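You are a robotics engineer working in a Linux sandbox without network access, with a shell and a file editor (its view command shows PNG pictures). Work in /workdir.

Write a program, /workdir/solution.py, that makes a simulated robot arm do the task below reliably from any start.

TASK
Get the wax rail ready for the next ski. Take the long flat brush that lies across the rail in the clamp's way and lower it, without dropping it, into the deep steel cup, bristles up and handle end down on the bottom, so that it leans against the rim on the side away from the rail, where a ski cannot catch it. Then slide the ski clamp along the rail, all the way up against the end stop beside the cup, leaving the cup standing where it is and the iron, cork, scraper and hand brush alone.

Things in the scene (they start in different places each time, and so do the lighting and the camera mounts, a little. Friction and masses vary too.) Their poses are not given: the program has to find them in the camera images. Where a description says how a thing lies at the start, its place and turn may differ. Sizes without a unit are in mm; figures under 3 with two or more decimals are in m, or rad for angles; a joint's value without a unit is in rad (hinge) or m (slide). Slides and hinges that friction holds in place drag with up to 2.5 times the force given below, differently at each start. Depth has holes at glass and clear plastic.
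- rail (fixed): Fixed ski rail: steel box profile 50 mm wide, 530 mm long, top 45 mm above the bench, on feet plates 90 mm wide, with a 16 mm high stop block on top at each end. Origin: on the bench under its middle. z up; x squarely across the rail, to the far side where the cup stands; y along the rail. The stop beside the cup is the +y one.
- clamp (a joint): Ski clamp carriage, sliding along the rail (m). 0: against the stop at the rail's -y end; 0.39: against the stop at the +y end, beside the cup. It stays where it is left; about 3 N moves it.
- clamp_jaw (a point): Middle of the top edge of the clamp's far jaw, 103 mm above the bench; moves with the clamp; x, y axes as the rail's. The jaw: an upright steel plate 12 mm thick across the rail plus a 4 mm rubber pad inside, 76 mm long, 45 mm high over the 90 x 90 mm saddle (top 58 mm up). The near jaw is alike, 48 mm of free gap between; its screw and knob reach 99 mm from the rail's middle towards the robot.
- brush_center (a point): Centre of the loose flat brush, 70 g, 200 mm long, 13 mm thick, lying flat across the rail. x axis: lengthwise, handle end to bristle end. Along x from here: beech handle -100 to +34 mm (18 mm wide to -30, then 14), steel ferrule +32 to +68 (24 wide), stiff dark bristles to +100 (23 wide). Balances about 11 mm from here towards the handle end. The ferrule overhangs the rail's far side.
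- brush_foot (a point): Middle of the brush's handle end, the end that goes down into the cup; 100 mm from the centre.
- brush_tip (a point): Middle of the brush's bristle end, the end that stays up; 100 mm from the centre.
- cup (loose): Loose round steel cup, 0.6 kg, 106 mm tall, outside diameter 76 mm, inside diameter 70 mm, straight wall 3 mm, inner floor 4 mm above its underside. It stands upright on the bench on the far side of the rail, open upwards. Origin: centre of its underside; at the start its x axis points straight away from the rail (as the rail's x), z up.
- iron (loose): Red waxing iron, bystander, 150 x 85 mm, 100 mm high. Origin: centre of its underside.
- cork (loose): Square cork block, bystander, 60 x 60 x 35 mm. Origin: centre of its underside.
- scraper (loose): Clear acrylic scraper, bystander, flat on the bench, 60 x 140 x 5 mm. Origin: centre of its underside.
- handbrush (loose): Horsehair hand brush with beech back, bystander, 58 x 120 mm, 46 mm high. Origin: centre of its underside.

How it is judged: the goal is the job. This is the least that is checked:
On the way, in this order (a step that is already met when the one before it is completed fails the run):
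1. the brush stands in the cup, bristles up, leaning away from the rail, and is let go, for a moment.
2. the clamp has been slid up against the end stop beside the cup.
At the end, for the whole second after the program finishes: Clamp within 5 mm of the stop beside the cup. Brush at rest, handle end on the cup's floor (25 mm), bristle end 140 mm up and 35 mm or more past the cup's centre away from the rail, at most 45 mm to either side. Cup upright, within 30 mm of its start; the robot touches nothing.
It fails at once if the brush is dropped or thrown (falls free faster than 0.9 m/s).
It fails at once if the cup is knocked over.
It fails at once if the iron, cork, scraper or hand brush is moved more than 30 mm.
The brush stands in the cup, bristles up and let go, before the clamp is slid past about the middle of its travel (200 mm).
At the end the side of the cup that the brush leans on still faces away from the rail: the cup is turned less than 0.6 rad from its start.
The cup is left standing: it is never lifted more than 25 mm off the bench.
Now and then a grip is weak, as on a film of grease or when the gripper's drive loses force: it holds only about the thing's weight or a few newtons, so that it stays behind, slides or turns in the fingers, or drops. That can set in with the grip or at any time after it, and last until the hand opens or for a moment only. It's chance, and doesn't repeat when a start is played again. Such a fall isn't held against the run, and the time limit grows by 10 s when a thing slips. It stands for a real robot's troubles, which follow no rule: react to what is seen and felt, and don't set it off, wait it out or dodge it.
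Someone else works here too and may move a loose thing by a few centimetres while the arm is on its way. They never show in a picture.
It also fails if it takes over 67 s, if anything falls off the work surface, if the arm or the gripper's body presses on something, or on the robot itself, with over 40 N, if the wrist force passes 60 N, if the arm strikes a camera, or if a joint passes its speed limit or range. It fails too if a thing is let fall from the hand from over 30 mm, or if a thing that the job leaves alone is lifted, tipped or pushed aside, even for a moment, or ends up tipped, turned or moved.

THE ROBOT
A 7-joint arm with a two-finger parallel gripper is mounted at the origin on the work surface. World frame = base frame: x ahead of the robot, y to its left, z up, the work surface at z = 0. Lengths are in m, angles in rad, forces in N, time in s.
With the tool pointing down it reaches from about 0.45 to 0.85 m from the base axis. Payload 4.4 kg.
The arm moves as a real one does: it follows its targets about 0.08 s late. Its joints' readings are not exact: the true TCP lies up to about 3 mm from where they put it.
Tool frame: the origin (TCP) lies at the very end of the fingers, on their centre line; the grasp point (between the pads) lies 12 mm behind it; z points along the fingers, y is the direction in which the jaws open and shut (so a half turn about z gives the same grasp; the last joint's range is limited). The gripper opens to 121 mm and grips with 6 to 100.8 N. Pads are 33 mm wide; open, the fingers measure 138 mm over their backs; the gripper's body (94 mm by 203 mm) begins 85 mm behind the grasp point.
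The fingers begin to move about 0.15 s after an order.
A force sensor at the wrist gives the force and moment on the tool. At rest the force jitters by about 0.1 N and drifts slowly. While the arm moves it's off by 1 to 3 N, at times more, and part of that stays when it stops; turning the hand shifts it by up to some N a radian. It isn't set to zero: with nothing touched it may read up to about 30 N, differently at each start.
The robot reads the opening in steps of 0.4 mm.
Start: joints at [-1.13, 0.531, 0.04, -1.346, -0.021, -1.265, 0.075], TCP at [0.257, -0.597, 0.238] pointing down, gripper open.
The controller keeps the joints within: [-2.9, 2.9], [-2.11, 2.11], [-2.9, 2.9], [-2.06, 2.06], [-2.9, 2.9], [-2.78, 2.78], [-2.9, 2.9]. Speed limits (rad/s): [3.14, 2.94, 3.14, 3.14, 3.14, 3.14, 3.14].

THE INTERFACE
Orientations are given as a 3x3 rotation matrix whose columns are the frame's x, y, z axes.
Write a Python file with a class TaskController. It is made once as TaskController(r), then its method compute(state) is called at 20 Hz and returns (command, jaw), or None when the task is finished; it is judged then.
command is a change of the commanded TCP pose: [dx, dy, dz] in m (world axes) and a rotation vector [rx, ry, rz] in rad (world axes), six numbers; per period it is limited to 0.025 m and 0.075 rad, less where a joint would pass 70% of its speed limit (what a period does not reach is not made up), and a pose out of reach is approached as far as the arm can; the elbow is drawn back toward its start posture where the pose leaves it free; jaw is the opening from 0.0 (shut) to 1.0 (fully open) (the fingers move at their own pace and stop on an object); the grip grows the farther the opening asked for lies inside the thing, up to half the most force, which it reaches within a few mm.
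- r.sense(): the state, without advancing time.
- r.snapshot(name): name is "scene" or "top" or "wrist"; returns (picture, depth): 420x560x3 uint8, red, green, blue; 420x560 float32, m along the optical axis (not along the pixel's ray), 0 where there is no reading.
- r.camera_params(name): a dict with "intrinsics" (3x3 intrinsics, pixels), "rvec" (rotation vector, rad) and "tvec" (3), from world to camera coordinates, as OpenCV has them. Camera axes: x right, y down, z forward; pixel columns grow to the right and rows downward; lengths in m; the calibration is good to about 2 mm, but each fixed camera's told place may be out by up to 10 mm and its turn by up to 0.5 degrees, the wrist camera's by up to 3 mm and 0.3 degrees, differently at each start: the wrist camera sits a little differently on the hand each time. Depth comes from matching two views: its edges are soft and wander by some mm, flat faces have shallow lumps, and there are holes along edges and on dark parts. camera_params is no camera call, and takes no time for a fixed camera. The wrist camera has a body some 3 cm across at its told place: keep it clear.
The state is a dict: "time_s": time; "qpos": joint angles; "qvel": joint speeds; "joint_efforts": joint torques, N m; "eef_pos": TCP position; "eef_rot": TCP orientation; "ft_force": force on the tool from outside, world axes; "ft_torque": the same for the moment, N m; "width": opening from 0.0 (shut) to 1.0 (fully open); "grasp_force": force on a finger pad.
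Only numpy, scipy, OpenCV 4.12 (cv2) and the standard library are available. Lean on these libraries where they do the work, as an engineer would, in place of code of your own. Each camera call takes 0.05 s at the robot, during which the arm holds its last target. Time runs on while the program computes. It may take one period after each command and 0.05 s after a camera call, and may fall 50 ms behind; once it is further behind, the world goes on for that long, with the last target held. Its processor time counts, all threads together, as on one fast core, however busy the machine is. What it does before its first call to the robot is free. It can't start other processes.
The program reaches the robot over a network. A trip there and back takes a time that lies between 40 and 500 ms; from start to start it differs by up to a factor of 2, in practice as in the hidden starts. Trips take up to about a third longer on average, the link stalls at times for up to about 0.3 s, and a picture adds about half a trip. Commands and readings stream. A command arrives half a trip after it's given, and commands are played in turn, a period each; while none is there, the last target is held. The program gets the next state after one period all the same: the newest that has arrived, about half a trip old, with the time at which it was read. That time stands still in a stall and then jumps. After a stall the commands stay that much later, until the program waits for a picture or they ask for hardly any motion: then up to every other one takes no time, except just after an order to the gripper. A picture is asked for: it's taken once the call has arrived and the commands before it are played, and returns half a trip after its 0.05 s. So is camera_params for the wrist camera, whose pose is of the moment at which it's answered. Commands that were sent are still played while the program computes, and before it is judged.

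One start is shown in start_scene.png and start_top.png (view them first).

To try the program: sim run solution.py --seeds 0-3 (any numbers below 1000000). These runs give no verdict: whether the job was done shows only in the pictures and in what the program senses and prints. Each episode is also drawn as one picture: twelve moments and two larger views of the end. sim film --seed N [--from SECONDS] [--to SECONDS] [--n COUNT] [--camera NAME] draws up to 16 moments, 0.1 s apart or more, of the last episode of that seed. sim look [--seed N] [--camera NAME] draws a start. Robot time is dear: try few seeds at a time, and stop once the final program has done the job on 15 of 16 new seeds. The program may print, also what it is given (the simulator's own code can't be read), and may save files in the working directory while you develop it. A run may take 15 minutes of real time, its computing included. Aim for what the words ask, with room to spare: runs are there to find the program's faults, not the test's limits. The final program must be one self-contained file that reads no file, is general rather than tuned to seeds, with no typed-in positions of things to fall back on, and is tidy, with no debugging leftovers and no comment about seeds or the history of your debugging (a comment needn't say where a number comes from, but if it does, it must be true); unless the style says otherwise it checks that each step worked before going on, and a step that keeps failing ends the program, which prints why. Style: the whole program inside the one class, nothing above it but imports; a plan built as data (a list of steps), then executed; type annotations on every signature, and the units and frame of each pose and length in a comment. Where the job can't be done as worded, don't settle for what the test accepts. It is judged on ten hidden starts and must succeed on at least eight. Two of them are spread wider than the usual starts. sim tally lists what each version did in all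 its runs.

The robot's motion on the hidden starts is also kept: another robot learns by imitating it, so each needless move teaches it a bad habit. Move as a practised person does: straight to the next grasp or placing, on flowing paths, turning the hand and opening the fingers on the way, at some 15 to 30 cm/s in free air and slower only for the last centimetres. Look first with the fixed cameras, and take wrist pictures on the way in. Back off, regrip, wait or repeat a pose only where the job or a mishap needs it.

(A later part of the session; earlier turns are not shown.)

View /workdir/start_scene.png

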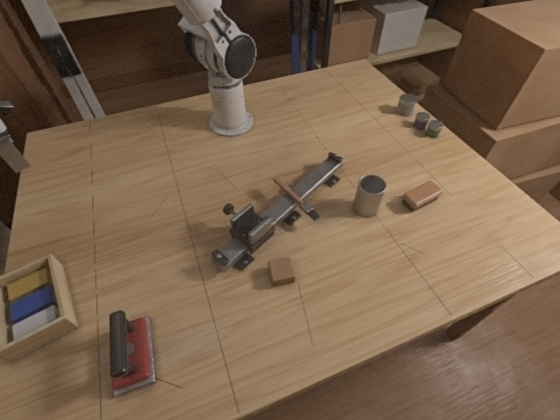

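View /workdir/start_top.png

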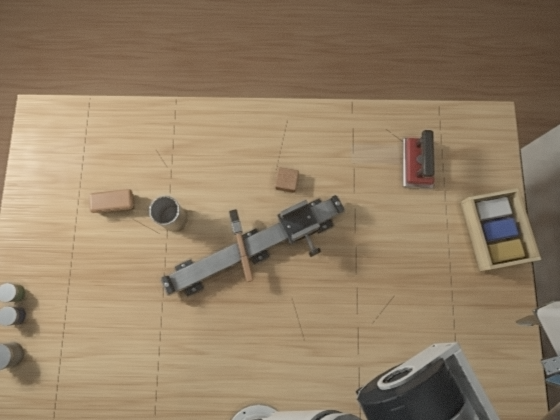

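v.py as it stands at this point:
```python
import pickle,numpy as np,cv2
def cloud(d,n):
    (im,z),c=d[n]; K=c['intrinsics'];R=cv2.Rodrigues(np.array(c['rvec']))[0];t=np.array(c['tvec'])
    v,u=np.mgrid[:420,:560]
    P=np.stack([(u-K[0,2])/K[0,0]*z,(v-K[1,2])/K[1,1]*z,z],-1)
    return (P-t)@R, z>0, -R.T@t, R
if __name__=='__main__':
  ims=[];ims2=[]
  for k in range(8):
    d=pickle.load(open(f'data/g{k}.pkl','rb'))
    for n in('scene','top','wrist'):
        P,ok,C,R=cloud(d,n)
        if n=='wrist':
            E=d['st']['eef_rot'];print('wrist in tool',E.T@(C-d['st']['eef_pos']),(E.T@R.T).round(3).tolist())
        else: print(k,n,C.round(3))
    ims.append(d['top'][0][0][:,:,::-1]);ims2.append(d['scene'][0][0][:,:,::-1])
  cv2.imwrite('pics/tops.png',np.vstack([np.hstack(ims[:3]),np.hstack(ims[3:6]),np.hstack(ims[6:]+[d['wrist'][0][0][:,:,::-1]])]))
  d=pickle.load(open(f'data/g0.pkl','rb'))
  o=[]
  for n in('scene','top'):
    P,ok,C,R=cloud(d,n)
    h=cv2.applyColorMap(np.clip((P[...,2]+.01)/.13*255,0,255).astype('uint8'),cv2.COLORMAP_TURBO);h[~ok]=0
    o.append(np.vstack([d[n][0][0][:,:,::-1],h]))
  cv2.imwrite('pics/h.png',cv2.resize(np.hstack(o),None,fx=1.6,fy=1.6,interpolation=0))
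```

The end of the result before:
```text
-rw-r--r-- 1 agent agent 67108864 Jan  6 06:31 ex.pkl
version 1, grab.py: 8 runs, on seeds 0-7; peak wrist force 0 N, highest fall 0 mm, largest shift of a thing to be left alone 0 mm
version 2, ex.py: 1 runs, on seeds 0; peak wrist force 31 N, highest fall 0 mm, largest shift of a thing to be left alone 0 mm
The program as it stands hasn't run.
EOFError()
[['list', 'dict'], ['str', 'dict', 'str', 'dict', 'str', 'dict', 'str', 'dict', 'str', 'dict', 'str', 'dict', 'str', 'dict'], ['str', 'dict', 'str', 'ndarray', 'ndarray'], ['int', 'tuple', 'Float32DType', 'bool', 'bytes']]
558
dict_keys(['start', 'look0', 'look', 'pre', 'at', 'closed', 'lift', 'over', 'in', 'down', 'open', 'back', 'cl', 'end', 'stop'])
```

```bash
cd /workdir; cat > v3.py <<'E'
from v import *
from scipy.spatial.transform import Rotation as Ro
np.set_printoptions(precision=3,suppress=True,linewidth=200)
log,pics=pickle.load(open('ex2.pkl','rb'))
for i,(st,p,R,j) in enumerate(log):
    if i%6==0 or i>490 or 128<i<150: print(i,round(st['time_s'],2),st['qpos'].round(2),((p-st['eef_pos'])*1e3).round(1),round(np.linalg.norm(Ro.from_matrix(R@st['eef_rot'].T).as_rotvec()),3),(st['ft_force']-log[0][0]['ft_force']).round(1),round(st['width']*121,1),round(st['grasp_force'],1))
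def hm(d,n,lo=0,hi=.13):
    P,ok,C,R=cloud(d,n)
    h=cv2.applyColorMap(np.clip((P[...,2]-lo)/(hi-lo)*255,0,255).astype('uint8'),cv2.COLORMAP_TURBO);h[~ok]=0
    return np.vstack([d[n][0][0][:,:,::-1],h])
cv2.imwrite('pics/a.png',np.vstack([np.hstack([hm(pics[k],'wrist') for k in('look','pre','closed')]),np.hstack([hm(pics[k],'wrist',0,.3) for k in('lift','over','back')])]))
cv2.imwrite('pics/b.png',np.vstack([np.hstack([hm(pics[k],'scene',0,.3) for k in('look','over','back')]),np.hstack([hm(pics[k],'top',0,.3) for k in('look','over','back')])]))
E
python3 v3.py
```

View /workdir/pics/a.png

View /workdir/pics/b.png

```text
0 0.0 [-1.13  0.53  0.04 -1.35 -0.02 -1.27  0.08] [ 0.2  0.4 -0.1] 0.001 [0. 0. 0.] 121.0 0.0
6 0.8 [-1.12  0.53  0.04 -1.35 -0.02 -1.26  0.07] [ 9.1 14.1 -2.6] 0.032 [-0.6  0.3 -0.4] 111.9 0.0
12 1.1 [-1.09  0.51  0.05 -1.39 -0.03 -1.26  0.07] [19.5 31.3 -5.2] 0.07 [-0.4 -0.4 -0.2] 73.5 0.0
18 1.39 [-1.02  0.49  0.06 -1.45 -0.05 -1.25  0.07] [26.7 43.8 -7.5] 0.097 [-0.4  0.3 -0.2] 72.7 0.0
24 1.69 [-0.92  0.46  0.08 -1.52 -0.07 -1.24  0.07] [31.3 51.3 -8.8] 0.113 [-0.4 -0.5 -0.4] 72.7 0.0
30 1.99 [-0.81  0.45  0.11 -1.58 -0.08 -1.25  0.09] [32.7 54.9 -9.4] 0.121 [-0.3  0.2  0.2] 72.7 0.0
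36 2.3 [-0.68  0.46  0.15 -1.6  -0.1  -1.27  0.11] [30.6 51.6 -9.7] 0.114 [-0.5  0.8  0.7] 72.7 0.0
42 2.6 [-0.56  0.49  0.19 -1.59 -0.11 -1.3   0.12] [28.2 45.3 -8.2] 0.101 [-0.9 -0.7 -0.1] 72.7 0.0
48 2.89 [-0.46  0.53  0.23 -1.55 -0.12 -1.34  0.13] [23.2 36.8 -6.7] 0.082 [-0.6 -0.8  0.5] 72.7 0.0
54 3.2 [-0.37  0.58  0.25 -1.49 -0.12 -1.38  0.13] [13.7 21.9 -3.8] 0.049 [-0.7 -0.2 -0. ] 72.7 0.0
60 3.49 [-0.32  0.61  0.25 -1.45 -0.12 -1.4   0.12] [ 3.   4.8 -0.7] 0.01 [-0.4  0.5 -0.2] 72.7 0.0
66 4.05 [-0.3   0.62  0.23 -1.44 -0.11 -1.41  0.11] [ 0.4  1.2 -0.9] 0.001 [-0.8 -0.2  0.1] 72.7 0.0
72 4.81 [-0.28  0.63  0.21 -1.44 -0.1  -1.4   0.11] [  2.1  13.7 -13.2] 0.002 [-0.8 -1.2  0.7] 72.7 0.0
78 5.12 [-0.23  0.65  0.19 -1.46 -0.09 -1.36  0.14] [  3.6  16.8 -16.1] 0.001 [-1.3 -0.3  0.1] 72.7 0.0
84 5.42 [-0.19  0.68  0.18 -1.47 -0.07 -1.31  0.17] [ 1.9  7.8 -7.6] 0.001 [-0.9  0.4 -0.6] 72.7 0.0
90 5.71 [-0.17  0.69  0.17 -1.47 -0.07 -1.3   0.18] [ 0.6 -0.2 -0.1] 0.001 [-0.6 -0.3  0.5] 72.7 0.0
96 6.49 [-0.16  0.7   0.16 -1.47 -0.06 -1.29  0.17] [ -3.6   0.3 -13.5] 0.003 [-0.8 -0.1  0.5] 72.7 0.0
102 6.78 [-0.15  0.72  0.14 -1.5  -0.05 -1.24  0.16] [ -3.3   0.7 -17.3] 0.0 [-0.9 -0.4  0.2] 72.7 0.0
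108 7.09 [-0.14  0.74  0.13 -1.53 -0.05 -1.18  0.16] [-1.3  0.3 -7.9] 0.001 [-1.   0.1  0.3] 72.7 0.0
114 7.39 [-0.13  0.75  0.12 -1.54 -0.04 -1.16  0.15] [0.4 0.  0.2] 0.001 [-0.6 -0.2  0.6] 72.7 0.0
120 8.18 [-0.13  0.76  0.11 -1.54 -0.04 -1.16  0.15] [-0.  0. -0.] 0.0 [-0.6 -0.   0.3] 63.6 0.0
126 8.47 [-0.12  0.76  0.1  -1.54 -0.03 -1.16  0.14] [-0.1  0.   0. ] 0.0 [-0.7 -0.2 -0.1] 24.0 50.0
129 8.62 [-0.12  0.76  0.1  -1.54 -0.03 -1.16  0.14] [-0.1  0.   0.1] 0.001 [-0.8 -0.2  0.1] 24.0 50.0
130 8.68 [-0.12  0.76  0.1  -1.54 -0.03 -1.16  0.14] [-0.1  0.   0.1] 0.001 [-0.7 -0.2 -0.1] 24.0 50.0
131 8.72 [-0.12  0.76  0.1  -1.54 -0.03 -1.16  0.14] [-0.1  0.   0.1] 0.001 [-0.7 -0.1  0.1] 24.0 50.0
132 8.77 [-0.12  0.76  0.1  -1.54 -0.03 -1.16  0.14] [-0.1  0.1  0.1] 0.001 [-0.7 -0.1 -0.1] 24.0 50.0
133 8.82 [-0.12  0.76  0.1  -1.54 -0.03 -1.16  0.14] [-0.1  0.   0.1] 0.001 [-0.7 -0.1 -0.1] 24.0 50.0
134 8.88 [-0.12  0.76  0.09 -1.54 -0.03 -1.16  0.14] [-0.1  0.1  0.6] 0.001 [-0.6 -0.2 -0.3] 24.0 50.0
135 9.38 [-0.12  0.76  0.09 -1.54 -0.03 -1.16  0.14] [0.1 0.1 2.3] 0.0 [-0.6 -0.1 -0.4] 24.0 50.0
136 9.43 [-0.12  0.76  0.09 -1.54 -0.03 -1.16  0.14] [0.1 0.1 5. ] 0.0 [-0.6 -0.2 -0.3] 24.0 50.0
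137 9.45 [-0.12  0.76  0.09 -1.54 -0.03 -1.16  0.14] [0.1 0.1 8.5] 0.0 [-0.7 -0.2 -0.5] 24.0 50.0
138 9.53 [-0.12  0.76  0.09 -1.53 -0.03 -1.17  0.14] [ 0.5 -0.1 12.1] 0.001 [-0.6 -0.1 -0.9] 24.0 50.0
139 9.58 [-0.12  0.76  0.09 -1.53 -0.03 -1.17  0.14] [ 0.5 -0.  16.3] 0.001 [-0.7 -0.2 -0.3] 24.0 50.0
140 9.63 [-0.12  0.76  0.09 -1.53 -0.03 -1.17  0.14] [ 0.4  0.  20.8] 0.001 [-0.2 -0.4 -1.4] 24.0 50.0
141 9.68 [-0.12  0.75  0.09 -1.53 -0.03 -1.17  0.14] [ 0.7 -0.1 24.3] 0.002 [-0.5 -0.3 -1.5] 24.0 50.0
142 9.73 [-0.12  0.75  0.09 -1.53 -0.02 -1.18  0.14] [ 0.8 -0.1 26.8] 0.002 [-0.8 -0.2 -1.5] 24.0 50.0
143 9.78 [-0.12  0.74  0.09 -1.53 -0.02 -1.19  0.14] [ 0.7  0.  28.3] 0.002 [-0.8 -0.1 -1.2] 24.0 50.0
144 9.82 [-0.12  0.74  0.09 -1.52 -0.02 -1.2   0.14] [ 0.4  0.  29.9] 0.001 [-0.3 -0.1 -1.1] 24.0 50.0
145 9.88 [-0.12  0.73  0.09 -1.52 -0.02 -1.21  0.14] [ 0.2  0.1 30.2] 0.001 [-1.  -0.  -0.7] 24.0 50.0
146 9.93 [-0.12  0.72  0.09 -1.52 -0.02 -1.22  0.13] [-0.   0.1 29.9] 0.0 [-0.8  0.1 -1.2] 24.0 50.0
147 9.98 [-0.11  0.71  0.09 -1.51 -0.02 -1.23  0.13] [-0.1  0.1 28. ] 0.001 [-1.4  0.4 -1.1] 24.0 50.0
148 10.03 [-0.11  0.71  0.09 -1.51 -0.02 -1.24  0.13] [-0.2  0.1 26.7] 0.001 [-0.5  0.8 -1.3] 24.0 50.0
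149 10.08 [-0.11  0.7   0.09 -1.5  -0.02 -1.25  0.13] [-0.2  0.1 24.8] 0.001 [-0.5  0.2 -0.5] 24.0 50.0
150 10.13 [-0.11  0.69  0.09 -1.5  -0.02 -1.26  0.13] [-0.2  0.1 22.4] 0.001 [-0.4  0.1 -1.3] 24.0 50.0
156 10.97 [-0.11  0.66  0.08 -1.47 -0.01 -1.32  0.13] [2.8 1.8 2.3] 0.02 [-0.8 -0.1 -0.7] 24.0 50.0
162 11.28 [-0.09  0.63  0.07 -1.5  -0.01 -1.26  0.14] [14.8  9.2 13.2] 0.103 [-1.3 -0.4 -0.6] 24.0 50.0
168 11.57 [-0.03  0.53  0.04 -1.59 -0.01 -1.09  0.18] [22.  13.1 18.4] 0.154 [-0.8 -0.3 -0.6] 24.0 50.0
174 11.88 [ 0.09  0.42 -0.03 -1.72 -0.06 -0.82  0.28] [24.9 15.  20. ] 0.173 [-1.5 -1.1 -1. ] 24.0 50.0
180 12.18 [ 0.3   0.36 -0.18 -1.86 -0.21 -0.49  0.5 ] [23.3 14.2 17.8] 0.161 [-0.5 -0.2 -1.3] 24.0 50.0
186 12.47 [ 0.66  0.44 -0.55 -1.94 -0.37 -0.16  0.79] [18.5 11.2 12.5] 0.125 [-1.1  0.7 -0.9] 24.0 50.0
192 12.78 [ 0.92  0.64 -0.86 -1.97 -0.26  0.09  0.84] [7.3 2.6 5.6] 0.047 [-0.4  0.3 -1.7] 24.0 50.0
198 13.07 [ 0.95  0.68 -0.9  -1.97 -0.15  0.14  0.79] [ 1.  -0.5  0.6] 0.002 [-0.2 -0.2 -1.2] 24.0 49.9
204 13.87 [ 0.95  0.67 -0.89 -1.96 -0.09  0.13  0.72] [-0.9  0.5 -7. ] 0.001 [-0.5 -0.1 -0.6] 24.0 49.9
210 14.17 [ 0.94  0.69 -0.87 -1.97 -0.02  0.16  0.67] [ -2.5   0.3 -15.8] 0.0 [-0.4  0.1 -0.5] 24.0 49.9
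216 14.47 [ 0.92  0.73 -0.84 -2.    0.06  0.21  0.61] [ -2.6   0.6 -18. ] 0.001 [-0.1 -0.2 -0.7] 24.0 49.9
222 14.76 [ 0.9   0.76 -0.79 -2.03  0.14  0.27  0.55] [ -2.2   0.6 -15.6] 0.001 [-0.5 -0.2 -1. ] 24.0 49.9
228 15.07 [ 0.87  0.77 -0.74 -2.04  0.23  0.32  0.47] [-0.7  0.3 -5.7] 0.001 [-0.6 -0.  -1.1] 24.0 49.9
234 15.37 [ 0.85  0.77 -0.7  -2.05  0.29  0.33  0.4 ] [0.4 0.5 0.6] 0.001 [-0.3 -0.3 -1.2] 24.0 49.9
240 16.14 [ 0.84  0.76 -0.7  -2.04  0.31  0.33  0.37] [ 0.   0.2 -1.3] 0.001 [-0.2 -0.2 -1.1] 24.0 49.9
246 16.4 [ 0.84  0.75 -0.68 -2.04  0.33  0.34  0.35] [-0.1  0.1 -3.8] 0.001 [-0.7 -0.4 -1. ] 24.0 49.9
252 16.74 [ 0.82  0.75 -0.66 -2.05  0.36  0.35  0.31] [-0.6 -0.  -6.1] 0.001 [-0.4 -0.1 -1.1] 24.0 49.9
258 17.04 [ 0.8   0.75 -0.62 -2.05  0.4   0.37  0.26] [-0.3  0.1 -6.3] 0.0 [-0.4 -0.5 -0.7] 24.0 49.9
264 17.33 [ 0.76  0.74 -0.57 -2.05  0.47  0.39  0.18] [-1.6  0.4 -7.8] 0.005 [ 0.2 -0.5  7.1] 24.0 50.0
270 17.64 [ 0.68  0.69 -0.46 -2.05  0.6   0.43  0.01] [ -5.2   0.4 -11.1] 0.018 [ 1.4 -2.2 17.7] 23.6 50.4
276 17.93 [ 0.67  0.7  -0.45 -2.05  0.6   0.44  0.  ] [ -7.7   1.4 -11.3] 0.023 [ 4.3  0.9 23.4] 23.6 50.4
282 18.24 [ 0.68  0.7  -0.46 -2.05  0.59  0.44  0.01] [ -8.3   1.2 -11. ] 0.025 [ 4.3 -0.3 23.8] 23.6 50.4
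288 19.03 [ 0.68  0.7  -0.46 -2.05  0.59  0.43  0.01] [-2.6  1.  -3.5] 0.006 [-1.8 -0.1 -1.2] 32.7 0.0
294 19.33 [ 0.68  0.7  -0.46 -2.06  0.59  0.43  0.01] [-1.1 -0.3 -0.5] 0.002 [-0.6 -0.2 -0.7] 60.1 0.0
300 20.12 [ 0.68  0.71 -0.46 -2.06  0.59  0.43  0.02] [-5.8  0.1  4.4] 0.009 [-0.1 -0.5 -0.1] 60.5 0.0
306 20.42 [ 0.72  0.66 -0.5  -2.06  0.64  0.35 -0.04] [-19.1   3.4  20.7] 0.032 [ 0.1 -0.2 -1. ] 60.5 0.0
312 20.71 [ 0.88  0.62 -0.69 -2.03  0.71  0.15 -0.09] [-19.6   3.8  19.8] 0.035 [-1.1  0.1 -0.8] 60.5 0.0
318 21.02 [ 1.04  0.62 -0.88 -2.01  0.73 -0.04 -0.08] [-4.  -0.4  3.9] 0.007 [-1.   0.   0.3] 60.5 0.0
324 21.79 [ 1.05  0.61 -0.91 -2.    0.72 -0.07 -0.08] [ -8.1 -15.1  -2.6] 0.03 [-0.1  1.3 -0.1] 51.4 0.0
330 22.09 [ 0.96  0.55 -0.88 -2.01  0.69 -0.14 -0.13] [-13.5 -26.3  -5.7] 0.057 [-0.3 -0.   0. ] 4.2 0.0
336 22.39 [ 0.88  0.51 -0.85 -2.01  0.65 -0.2  -0.17] [-27.1 -52.2 -12.5] 0.123 [-0.6 -0.5 -0.3] 0.4 0.0
342 22.69 [ 0.74  0.47 -0.81 -1.99  0.61 -0.31 -0.25] [-35.9 -76.6 -14. ] 0.162 [-0.7 -0.2  0.9] 0.4 0.0
348 22.99 [ 0.51  0.44 -0.74 -1.94  0.57 -0.49 -0.36] [-36.6 -76.8 -14.7] 0.165 [-1.9  0.7 -0.7] 0.4 0.0
354 23.29 [ 0.29  0.47 -0.7  -1.87  0.53 -0.68 -0.48] [-33.  -68.5 -13.7] 0.149 [-0.7  0.1  0.5] 0.4 0.0
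360 23.59 [ 0.1   0.53 -0.64 -1.78  0.47 -0.82 -0.54] [-25.  -51.5 -10. ] 0.111 [0.5 0.2 0.4] 0.4 0.0
366 23.89 [-0.04  0.57 -0.58 -1.71  0.4  -0.92 -0.57] [-12.8 -26.   -4.8] 0.054 [-0.7 -0.3  0. ] 0.4 0.0
372 24.87 [-0.14  0.58 -0.5  -1.68  0.32 -0.97 -0.54] [-0.7 -0.1 -9.2] 0.003 [-1.  -0.1  0.6] 0.4 0.0
378 25.16 [-0.18  0.58 -0.45 -1.7   0.3  -0.93 -0.53] [ -1.3  -0.6 -18.1] 0.002 [-0.9 -0.6  0.7] 0.4 0.0
384 25.47 [-0.21  0.6  -0.4  -1.74  0.29 -0.86 -0.52] [ -0.7  -0.5 -12.1] 0.002 [-0.5  0.1 -0.1] 0.4 0.0
390 25.77 [-0.23  0.61 -0.36 -1.76  0.28 -0.82 -0.51] [-0.1  1.9 -0.1] 0.002 [-0.7  0.1  0.1] 0.4 0.0
396 26.06 [-0.24  0.6  -0.34 -1.77  0.26 -0.82 -0.48] [ 2.4 13.5 -0.4] 0.003 [-1.1 -0.8  0.5] 0.4 0.0
402 26.37 [-0.2   0.58 -0.32 -1.79  0.24 -0.8  -0.42] [ 4.  21.6 -0.5] 0.004 [-2.  -7.8 -4.4] 0.4 3.5
408 26.67 [-0.14  0.57 -0.31 -1.82  0.23 -0.79 -0.35] [ 5.7 28.5 -0.5] 0.005 [-2.4 -7.2 -3.5] 0.4 3.7
414 26.92 [-0.07  0.56 -0.31 -1.84  0.22 -0.78 -0.27] [ 8.4 39.3 -0.5] 0.005 [-3.1 -7.3 -3.5] 0.4 3.8
420 27.27 [-0.02  0.55 -0.3  -1.85  0.22 -0.78 -0.22] [13.4 61.6 -0.4] 0.005 [ -5.2 -11.1   0.4] 0.4 4.4
426 27.57 [ 0.08  0.55 -0.3  -1.85  0.22 -0.77 -0.12] [13.5 60.4 -0.4] 0.005 [-5.3 -6.8  0.1] 0.4 3.9
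432 27.87 [ 0.17  0.55 -0.29 -1.85  0.21 -0.78 -0.02] [12.3 53.6 -0.5] 0.005 [-4.7 -7.8 -1.7] 0.4 3.8
438 28.17 [ 0.24  0.55 -0.28 -1.83  0.2  -0.78  0.07] [10.1 42.  -0.4] 0.005 [-4.7 -6.2  0.2] 0.4 3.8
444 28.42 [ 0.29  0.56 -0.27 -1.82  0.2  -0.79  0.13] [ 7.8 30.4 -0.4] 0.005 [-6.6 -6.5  2.3] 0.4 3.8
450 28.76 [ 0.32  0.57 -0.26 -1.81  0.19 -0.8   0.19] [ 3.   7.6 -0.4] 0.005 [-6.3 -5.3  3.8] 0.4 3.5
456 29.77 [ 0.32  0.56 -0.23 -1.8   0.17 -0.8   0.22] [ 1.7  2.1 -0.2] 0.006 [-5.9 -5.8  2.9] 0.4 3.4
462 30.07 [ 0.32  0.56 -0.22 -1.81  0.16 -0.8   0.23] [ 1.8  2.5 -0.2] 0.007 [-5.8 -6.2  3.6] 0.4 3.6
468 30.38 [ 0.32  0.56 -0.22 -1.81  0.16 -0.8   0.24] [ 2.   3.4 -0.3] 0.006 [-5.8 -5.8  3.3] 0.4 3.4
474 30.68 [ 0.32  0.56 -0.21 -1.81  0.15 -0.8   0.25] [ 2.2  4.2 -0.2] 0.007 [-5.9 -6.2  4.2] 0.4 3.6
480 30.98 [ 0.31  0.56 -0.2  -1.81  0.14 -0.8   0.26] [ 2.3  4.4 -0.2] 0.007 [-5.6 -6.3  4.8] 0.4 3.6
486 31.28 [ 0.31  0.56 -0.19 -1.81  0.14 -0.8   0.27] [ 2.3  4.5 -0.2] 0.007 [-4.7 -6.1  5.5] 0.4 3.7
491 31.53 [ 0.31  0.56 -0.18 -1.81  0.13 -0.8   0.28] [ 2.4  4.6 -0.2] 0.007 [-4.7 -6.3  6.8] 0.4 3.7
492 31.58 [ 0.31  0.56 -0.18 -1.8   0.13 -0.8   0.28] [ 2.4  4.6 -0.2] 0.006 [-5.2 -6.3  6.7] 0.4 3.7
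493 31.63 [ 0.31  0.55 -0.18 -1.8   0.13 -0.8   0.28] [ 2.4  4.6 -0.2] 0.006 [-5.2 -6.1  7.1] 0.4 3.7
494 31.68 [ 0.31  0.55 -0.18 -1.8   0.13 -0.8   0.28] [ 2.4  4.7 -0.2] 0.006 [-5.2 -6.2  7.1] 0.4 3.7
495 31.73 [ 0.31  0.55 -0.18 -1.8   0.13 -0.8   0.29] [ 2.4  4.6 -0.2] 0.006 [-5.4 -6.   7.5] 0.4 3.7
496 31.77 [ 0.31  0.55 -0.18 -1.8   0.13 -0.8   0.29] [ 2.4  4.6 -0.2] 0.006 [-5.5 -6.1  7.4] 0.4 3.7
497 31.82 [ 0.31  0.55 -0.18 -1.8   0.12 -0.8   0.29] [ 2.4  4.7 -0.2] 0.006 [-5.5 -6.1  7.7] 0.4 3.7
498 31.82 [ 0.31  0.55 -0.18 -1.8   0.12 -0.8   0.29] [ 2.5  5.2 -0.2] 0.006 [-5.5 -6.1  7.7] 0.4 3.7
499 31.82 [ 0.31  0.55 -0.18 -1.8   0.12 -0.8   0.29] [ 2.6  5.7 -0.2] 0.006 [-5.5 -6.1  7.7] 0.4 3.7
500 31.82 [ 0.31  0.55 -0.18 -1.8   0.12 -0.8   0.29] [ 2.7  6.2 -0.2] 0.006 [-5.5 -6.1  7.7] 0.4 3.7
501 32.03 [ 0.31  0.55 -0.17 -1.8   0.12 -0.8   0.3 ] [ 2.3  4.5 -0.1] 0.006 [-5.5 -6.1  6.8] 0.4 3.7
502 32.08 [ 0.31  0.55 -0.17 -1.8   0.12 -0.8   0.3 ] [ 2.3  4.5 -0.1] 0.006 [-5.6 -6.1  6.6] 0.4 3.7
503 32.13 [ 0.31  0.55 -0.17 -1.8   0.12 -0.8   0.3 ] [ 2.3  4.5 -0.1] 0.006 [-5.7 -6.1  6.7] 0.4 3.7
504 32.18 [ 0.31  0.55 -0.17 -1.8   0.12 -0.8   0.3 ] [ 2.3  4.5 -0.1] 0.006 [-5.7 -6.2  6.7] 0.4 3.7
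505 32.23 [ 0.31  0.55 -0.16 -1.8   0.12 -0.8   0.3 ] [ 2.3  4.6 -0.1] 0.006 [-5.9 -6.1  6.5] 0.4 3.7
506 32.28 [ 0.31  0.55 -0.16 -1.8   0.12 -0.8   0.31] [ 2.3  4.5 -0.1] 0.006 [-5.7 -6.1  6.4] 0.4 3.7
507 32.33 [ 0.31  0.55 -0.16 -1.8   0.12 -0.8   0.31] [ 2.3  4.6 -0.1] 0.006 [-5.9 -6.2  6.3] 0.4 3.7
508 32.38 [ 0.31  0.55 -0.16 -1.8   0.11 -0.8   0.31] [ 2.3  4.6 -0.1] 0.006 [-5.9 -6.1  6.6] 0.4 3.7
509 32.43 [ 0.31  0.55 -0.16 -1.8   0.11 -0.8   0.31] [ 2.2  4.5 -0.1] 0.006 [-5.9 -6.2  6.5] 0.4 3.7
510 32.48 [ 0.31  0.55 -0.16 -1.8   0.11 -0.8   0.31] [ 2.3  4.6 -0.1] 0.006 [-5.8 -6.   6.8] 0.4 3.7
511 32.53 [ 0.31  0.55 -0.16 -1.8   0.11 -0.8   0.31] [ 2.3  4.5 -0.1] 0.006 [-5.8 -6.1  6.5] 0.4 3.7
512 32.58 [ 0.31  0.55 -0.16 -1.8   0.11 -0.8   0.32] [ 2.3  4.6 -0.1] 0.006 [-5.9 -6.2  6.7] 0.4 3.7
513 32.62 [ 0.31  0.55 -0.16 -1.8   0.11 -0.8   0.32] [ 2.3  4.7 -0.1] 0.006 [-5.9 -6.2  6.7] 0.4 3.7
514 32.68 [ 0.31  0.55 -0.15 -1.8   0.11 -0.8   0.32] [ 2.3  4.6 -0.1] 0.006 [-6.  -6.2  6.9] 0.4 3.7
515 32.73 [ 0.31  0.55 -0.15 -1.8   0.11 -0.8   0.32] [ 2.4  5.  -0.1] 0.007 [-6.2 -8.2  6.8] 0.4 4.8
516 32.77 [ 0.31  0.55 -0.15 -1.8   0.11 -0.8   0.32] [ 2.5  5.5 -0.1] 0.007 [-6.3 -9.3  7.2] 0.4 5.4
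517 32.83 [ 0.31  0.55 -0.15 -1.8   0.1  -0.8   0.32] [ 2.6  5.9 -0.1] 0.008 [ -6.6 -10.4   7.1] 0.4 5.8
518 32.88 [ 0.31  0.55 -0.15 -1.8   0.1  -0.8   0.33] [ 2.7  6.4 -0.1] 0.008 [ -6.7 -11.4   7.3] 0.4 6.4
519 32.93 [ 0.31  0.55 -0.15 -1.8   0.1  -0.8   0.33] [ 2.8  6.9 -0.1] 0.009 [ -7.  -12.5   7.4] 0.4 6.9
520 32.98 [ 0.31  0.55 -0.15 -1.8   0.1  -0.8   0.33] [ 2.9  7.4 -0.1] 0.009 [ -7.2 -13.2   7.5] 0.4 7.3
521 33.03 [ 0.31  0.55 -0.15 -1.8   0.1  -0.8   0.33] [ 3.1  7.9 -0.1] 0.01 [ -7.4 -14.5   7.6] 0.4 7.9
522 33.08 [ 0.31  0.55 -0.15 -1.8   0.1  -0.8   0.33] [ 3.2  8.4 -0.1] 0.011 [ -7.5 -15.4   7.8] 0.4 8.4
523 33.13 [ 0.31  0.55 -0.15 -1.8   0.1  -0.8   0.33] [ 3.3  8.8 -0.1] 0.011 [ -7.6 -16.3   7.7] 0.4 9.0
524 33.18 [ 0.31  0.55 -0.15 -1.8   0.1  -0.8   0.34] [ 3.4  9.3 -0.2] 0.012 [ -7.8 -17.3   8. ] 0.4 9.5
525 33.23 [ 0.31  0.55 -0.15 -1.8   0.09 -0.8   0.34] [ 3.5  9.8 -0.2] 0.013 [ -8.  -18.4   8.2] 0.4 10.0
526 33.27 [ 0.31  0.55 -0.15 -1.8   0.09 -0.8   0.34] [ 3.6 10.3 -0.2] 0.013 [ -8.  -19.2   8.1] 0.4 10.4
527 33.33 [ 0.31  0.55 -0.14 -1.8   0.09 -0.8   0.34] [ 3.6 10.3 -0.2] 0.014 [ -8.4 -20.4   8.1] 0.4 11.0
528 33.38 [ 0.31  0.55 -0.14 -1.8   0.09 -0.8   0.34] [ 3.6 10.3 -0.2] 0.015 [ -8.6 -21.4   8.1] 0.4 11.5
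529 33.43 [ 0.31  0.55 -0.14 -1.8   0.09 -0.8   0.34] [ 3.7 10.3 -0.2] 0.015 [ -8.6 -22.5   8.2] 0.4 12.0
530 33.48 [ 0.31  0.55 -0.14 -1.8   0.09 -0.81  0.34] [ 3.7 10.3 -0.2] 0.016 [ -8.9 -23.3   8. ] 0.4 12.6
531 33.52 [ 0.31  0.55 -0.14 -1.8   0.09 -0.81  0.35] [ 3.6 10.3 -0.2] 0.016 [ -9.1 -24.2   8. ] 0.4 13.0
532 33.58 [ 0.31  0.55 -0.14 -1.8   0.09 -0.81  0.35] [ 3.7 10.3 -0.2] 0.017 [ -9.1 -25.2   7.7] 0.4 13.5
533 33.63 [ 0.31  0.55 -0.14 -1.8   0.09 -0.81  0.35] [ 3.7 10.3 -0.2] 0.018 [ -9.3 -25.7   8.5] 0.4 13.8
534 33.67 [ 0.31  0.55 -0.14 -1.8   0.08 -0.81  0.35] [ 3.7 10.3 -0.2] 0.018 [ -9.6 -25.6   9.1] 0.4 13.7
535 33.73 [ 0.31  0.55 -0.14 -1.8   0.08 -0.81  0.35] [ 3.7 10.3 -0.2] 0.018 [-10.2 -25.6   7.7] 0.4 13.8
536 33.78 [ 0.31  0.55 -0.14 -1.8   0.08 -0.81  0.35] [ 3.7 10.3 -0.2] 0.018 [-10.6 -25.8   6.6] 0.4 13.8
537 33.83 [ 0.31  0.55 -0.14 -1.8   0.08 -0.81  0.35] [ 3.6 10.2  0.3] 0.018 [-10.9 -25.8   6.5] 0.4 13.9
538 34.52 [ 0.3   0.55 -0.13 -1.8   0.08 -0.81  0.35] [3.5 9.8 2. ] 0.018 [-10.4 -25.7   5.9] 0.4 13.8
539 34.58 [ 0.3   0.55 -0.13 -1.8   0.08 -0.81  0.35] [3.4 9.1 4.6] 0.018 [-10.4 -25.9   5.7] 0.4 13.8
540 34.62 [ 0.3   0.55 -0.13 -1.8   0.08 -0.81  0.35] [3.2 8.3 8. ] 0.018 [-10.1 -25.6   1.1] 0.4 13.5
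541 34.67 [ 0.3   0.55 -0.13 -1.8   0.08 -0.81  0.35] [ 3.   7.2 12. ] 0.018 [ -6.4 -25.6 -13.4] 0.4 12.6
542 34.72 [ 0.3   0.55 -0.13 -1.8   0.08 -0.81  0.35] [ 2.9  6.  16.2] 0.018 [ -3.1 -24.1 -19.4] 0.4 11.2
543 34.77 [ 0.3   0.55 -0.13 -1.8   0.08 -0.81  0.35] [ 2.9  4.6 19.7] 0.017 [ -2.3 -20.4 -17.1] 0.4 9.5
544 34.83 [ 0.3   0.54 -0.13 -1.8   0.08 -0.82  0.35] [ 3.1  2.8 21.5] 0.016 [ -3.6 -16.1 -14. ] 0.4 7.9
545 34.87 [ 0.3   0.53 -0.13 -1.8   0.08 -0.83  0.35] [ 2.9  1.1 23.7] 0.016 [ -4.  -12.8 -11.6] 0.4 6.6
546 34.92 [ 0.3   0.53 -0.13 -1.79  0.08 -0.84  0.35] [ 2.4 -0.7 23.7] 0.013 [-3.7 -9.4 -8.5] 0.4 4.8
547 34.97 [ 0.3   0.52 -0.13 -1.79  0.08 -0.85  0.35] [ 1.7 -2.3 24.9] 0.011 [-3.2 -7.6 -5.5] 0.4 3.3
548 35.02 [ 0.3   0.51 -0.12 -1.78  0.08 -0.86  0.35] [-0.3 -4.8 23.3] 0.005 [ 0.1 -0.2 -1. ] 0.4 0.0
549 35.08 [ 0.29  0.5  -0.12 -1.78  0.08 -0.87  0.35] [-1.5 -6.7 22.3] 0.002 [ 0.3  0.3 -0.2] 0.4 0.0
550 35.12 [ 0.29  0.49 -0.12 -1.77  0.07 -0.89  0.35] [-1.8 -7.2 21. ] 0.001 [-0.  -0.2  0.3] 0.4 0.0
551 35.17 [ 0.29  0.48 -0.12 -1.77  0.07 -0.9   0.35] [-1.9 -7.2 20.5] 0.001 [-0.4 -0.2  0.3] 0.4 0.0
552 35.23 [ 0.29  0.47 -0.12 -1.76  0.07 -0.91  0.35] [-1.9 -6.3 17.6] 0.001 [-0.7 -0.2  0.5] 0.4 0.0
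553 35.27 [ 0.28  0.47 -0.12 -1.76  0.07 -0.92  0.35] [-1.9 -5.5 15.4] 0.001 [-1.1 -0.3  0.6] 0.4 0.0
554 35.32 [ 0.28  0.46 -0.12 -1.75  0.07 -0.93  0.35] [-1.8 -4.8 13.6] 0.001 [-0.8 -0.3  0.8] 0.4 0.0
555 35.38 [ 0.28  0.45 -0.12 -1.75  0.06 -0.95  0.35] [-1.7 -3.5  9.8] 0.001 [-0.4 -0.   0.5] 0.4 0.0
556 35.42 [ 0.28  0.45 -0.12 -1.74  0.06 -0.95  0.35] [-1.5 -2.5  6.4] 0.001 [-0.7 -0.6  0.5] 0.4 0.0
557 35.48 [ 0.28  0.44 -0.12 -1.74  0.06 -0.96  0.35] [-1.4 -1.6  3.3] 0.001 [-1.3 -0.4  0.8] 0.4 0.0
```

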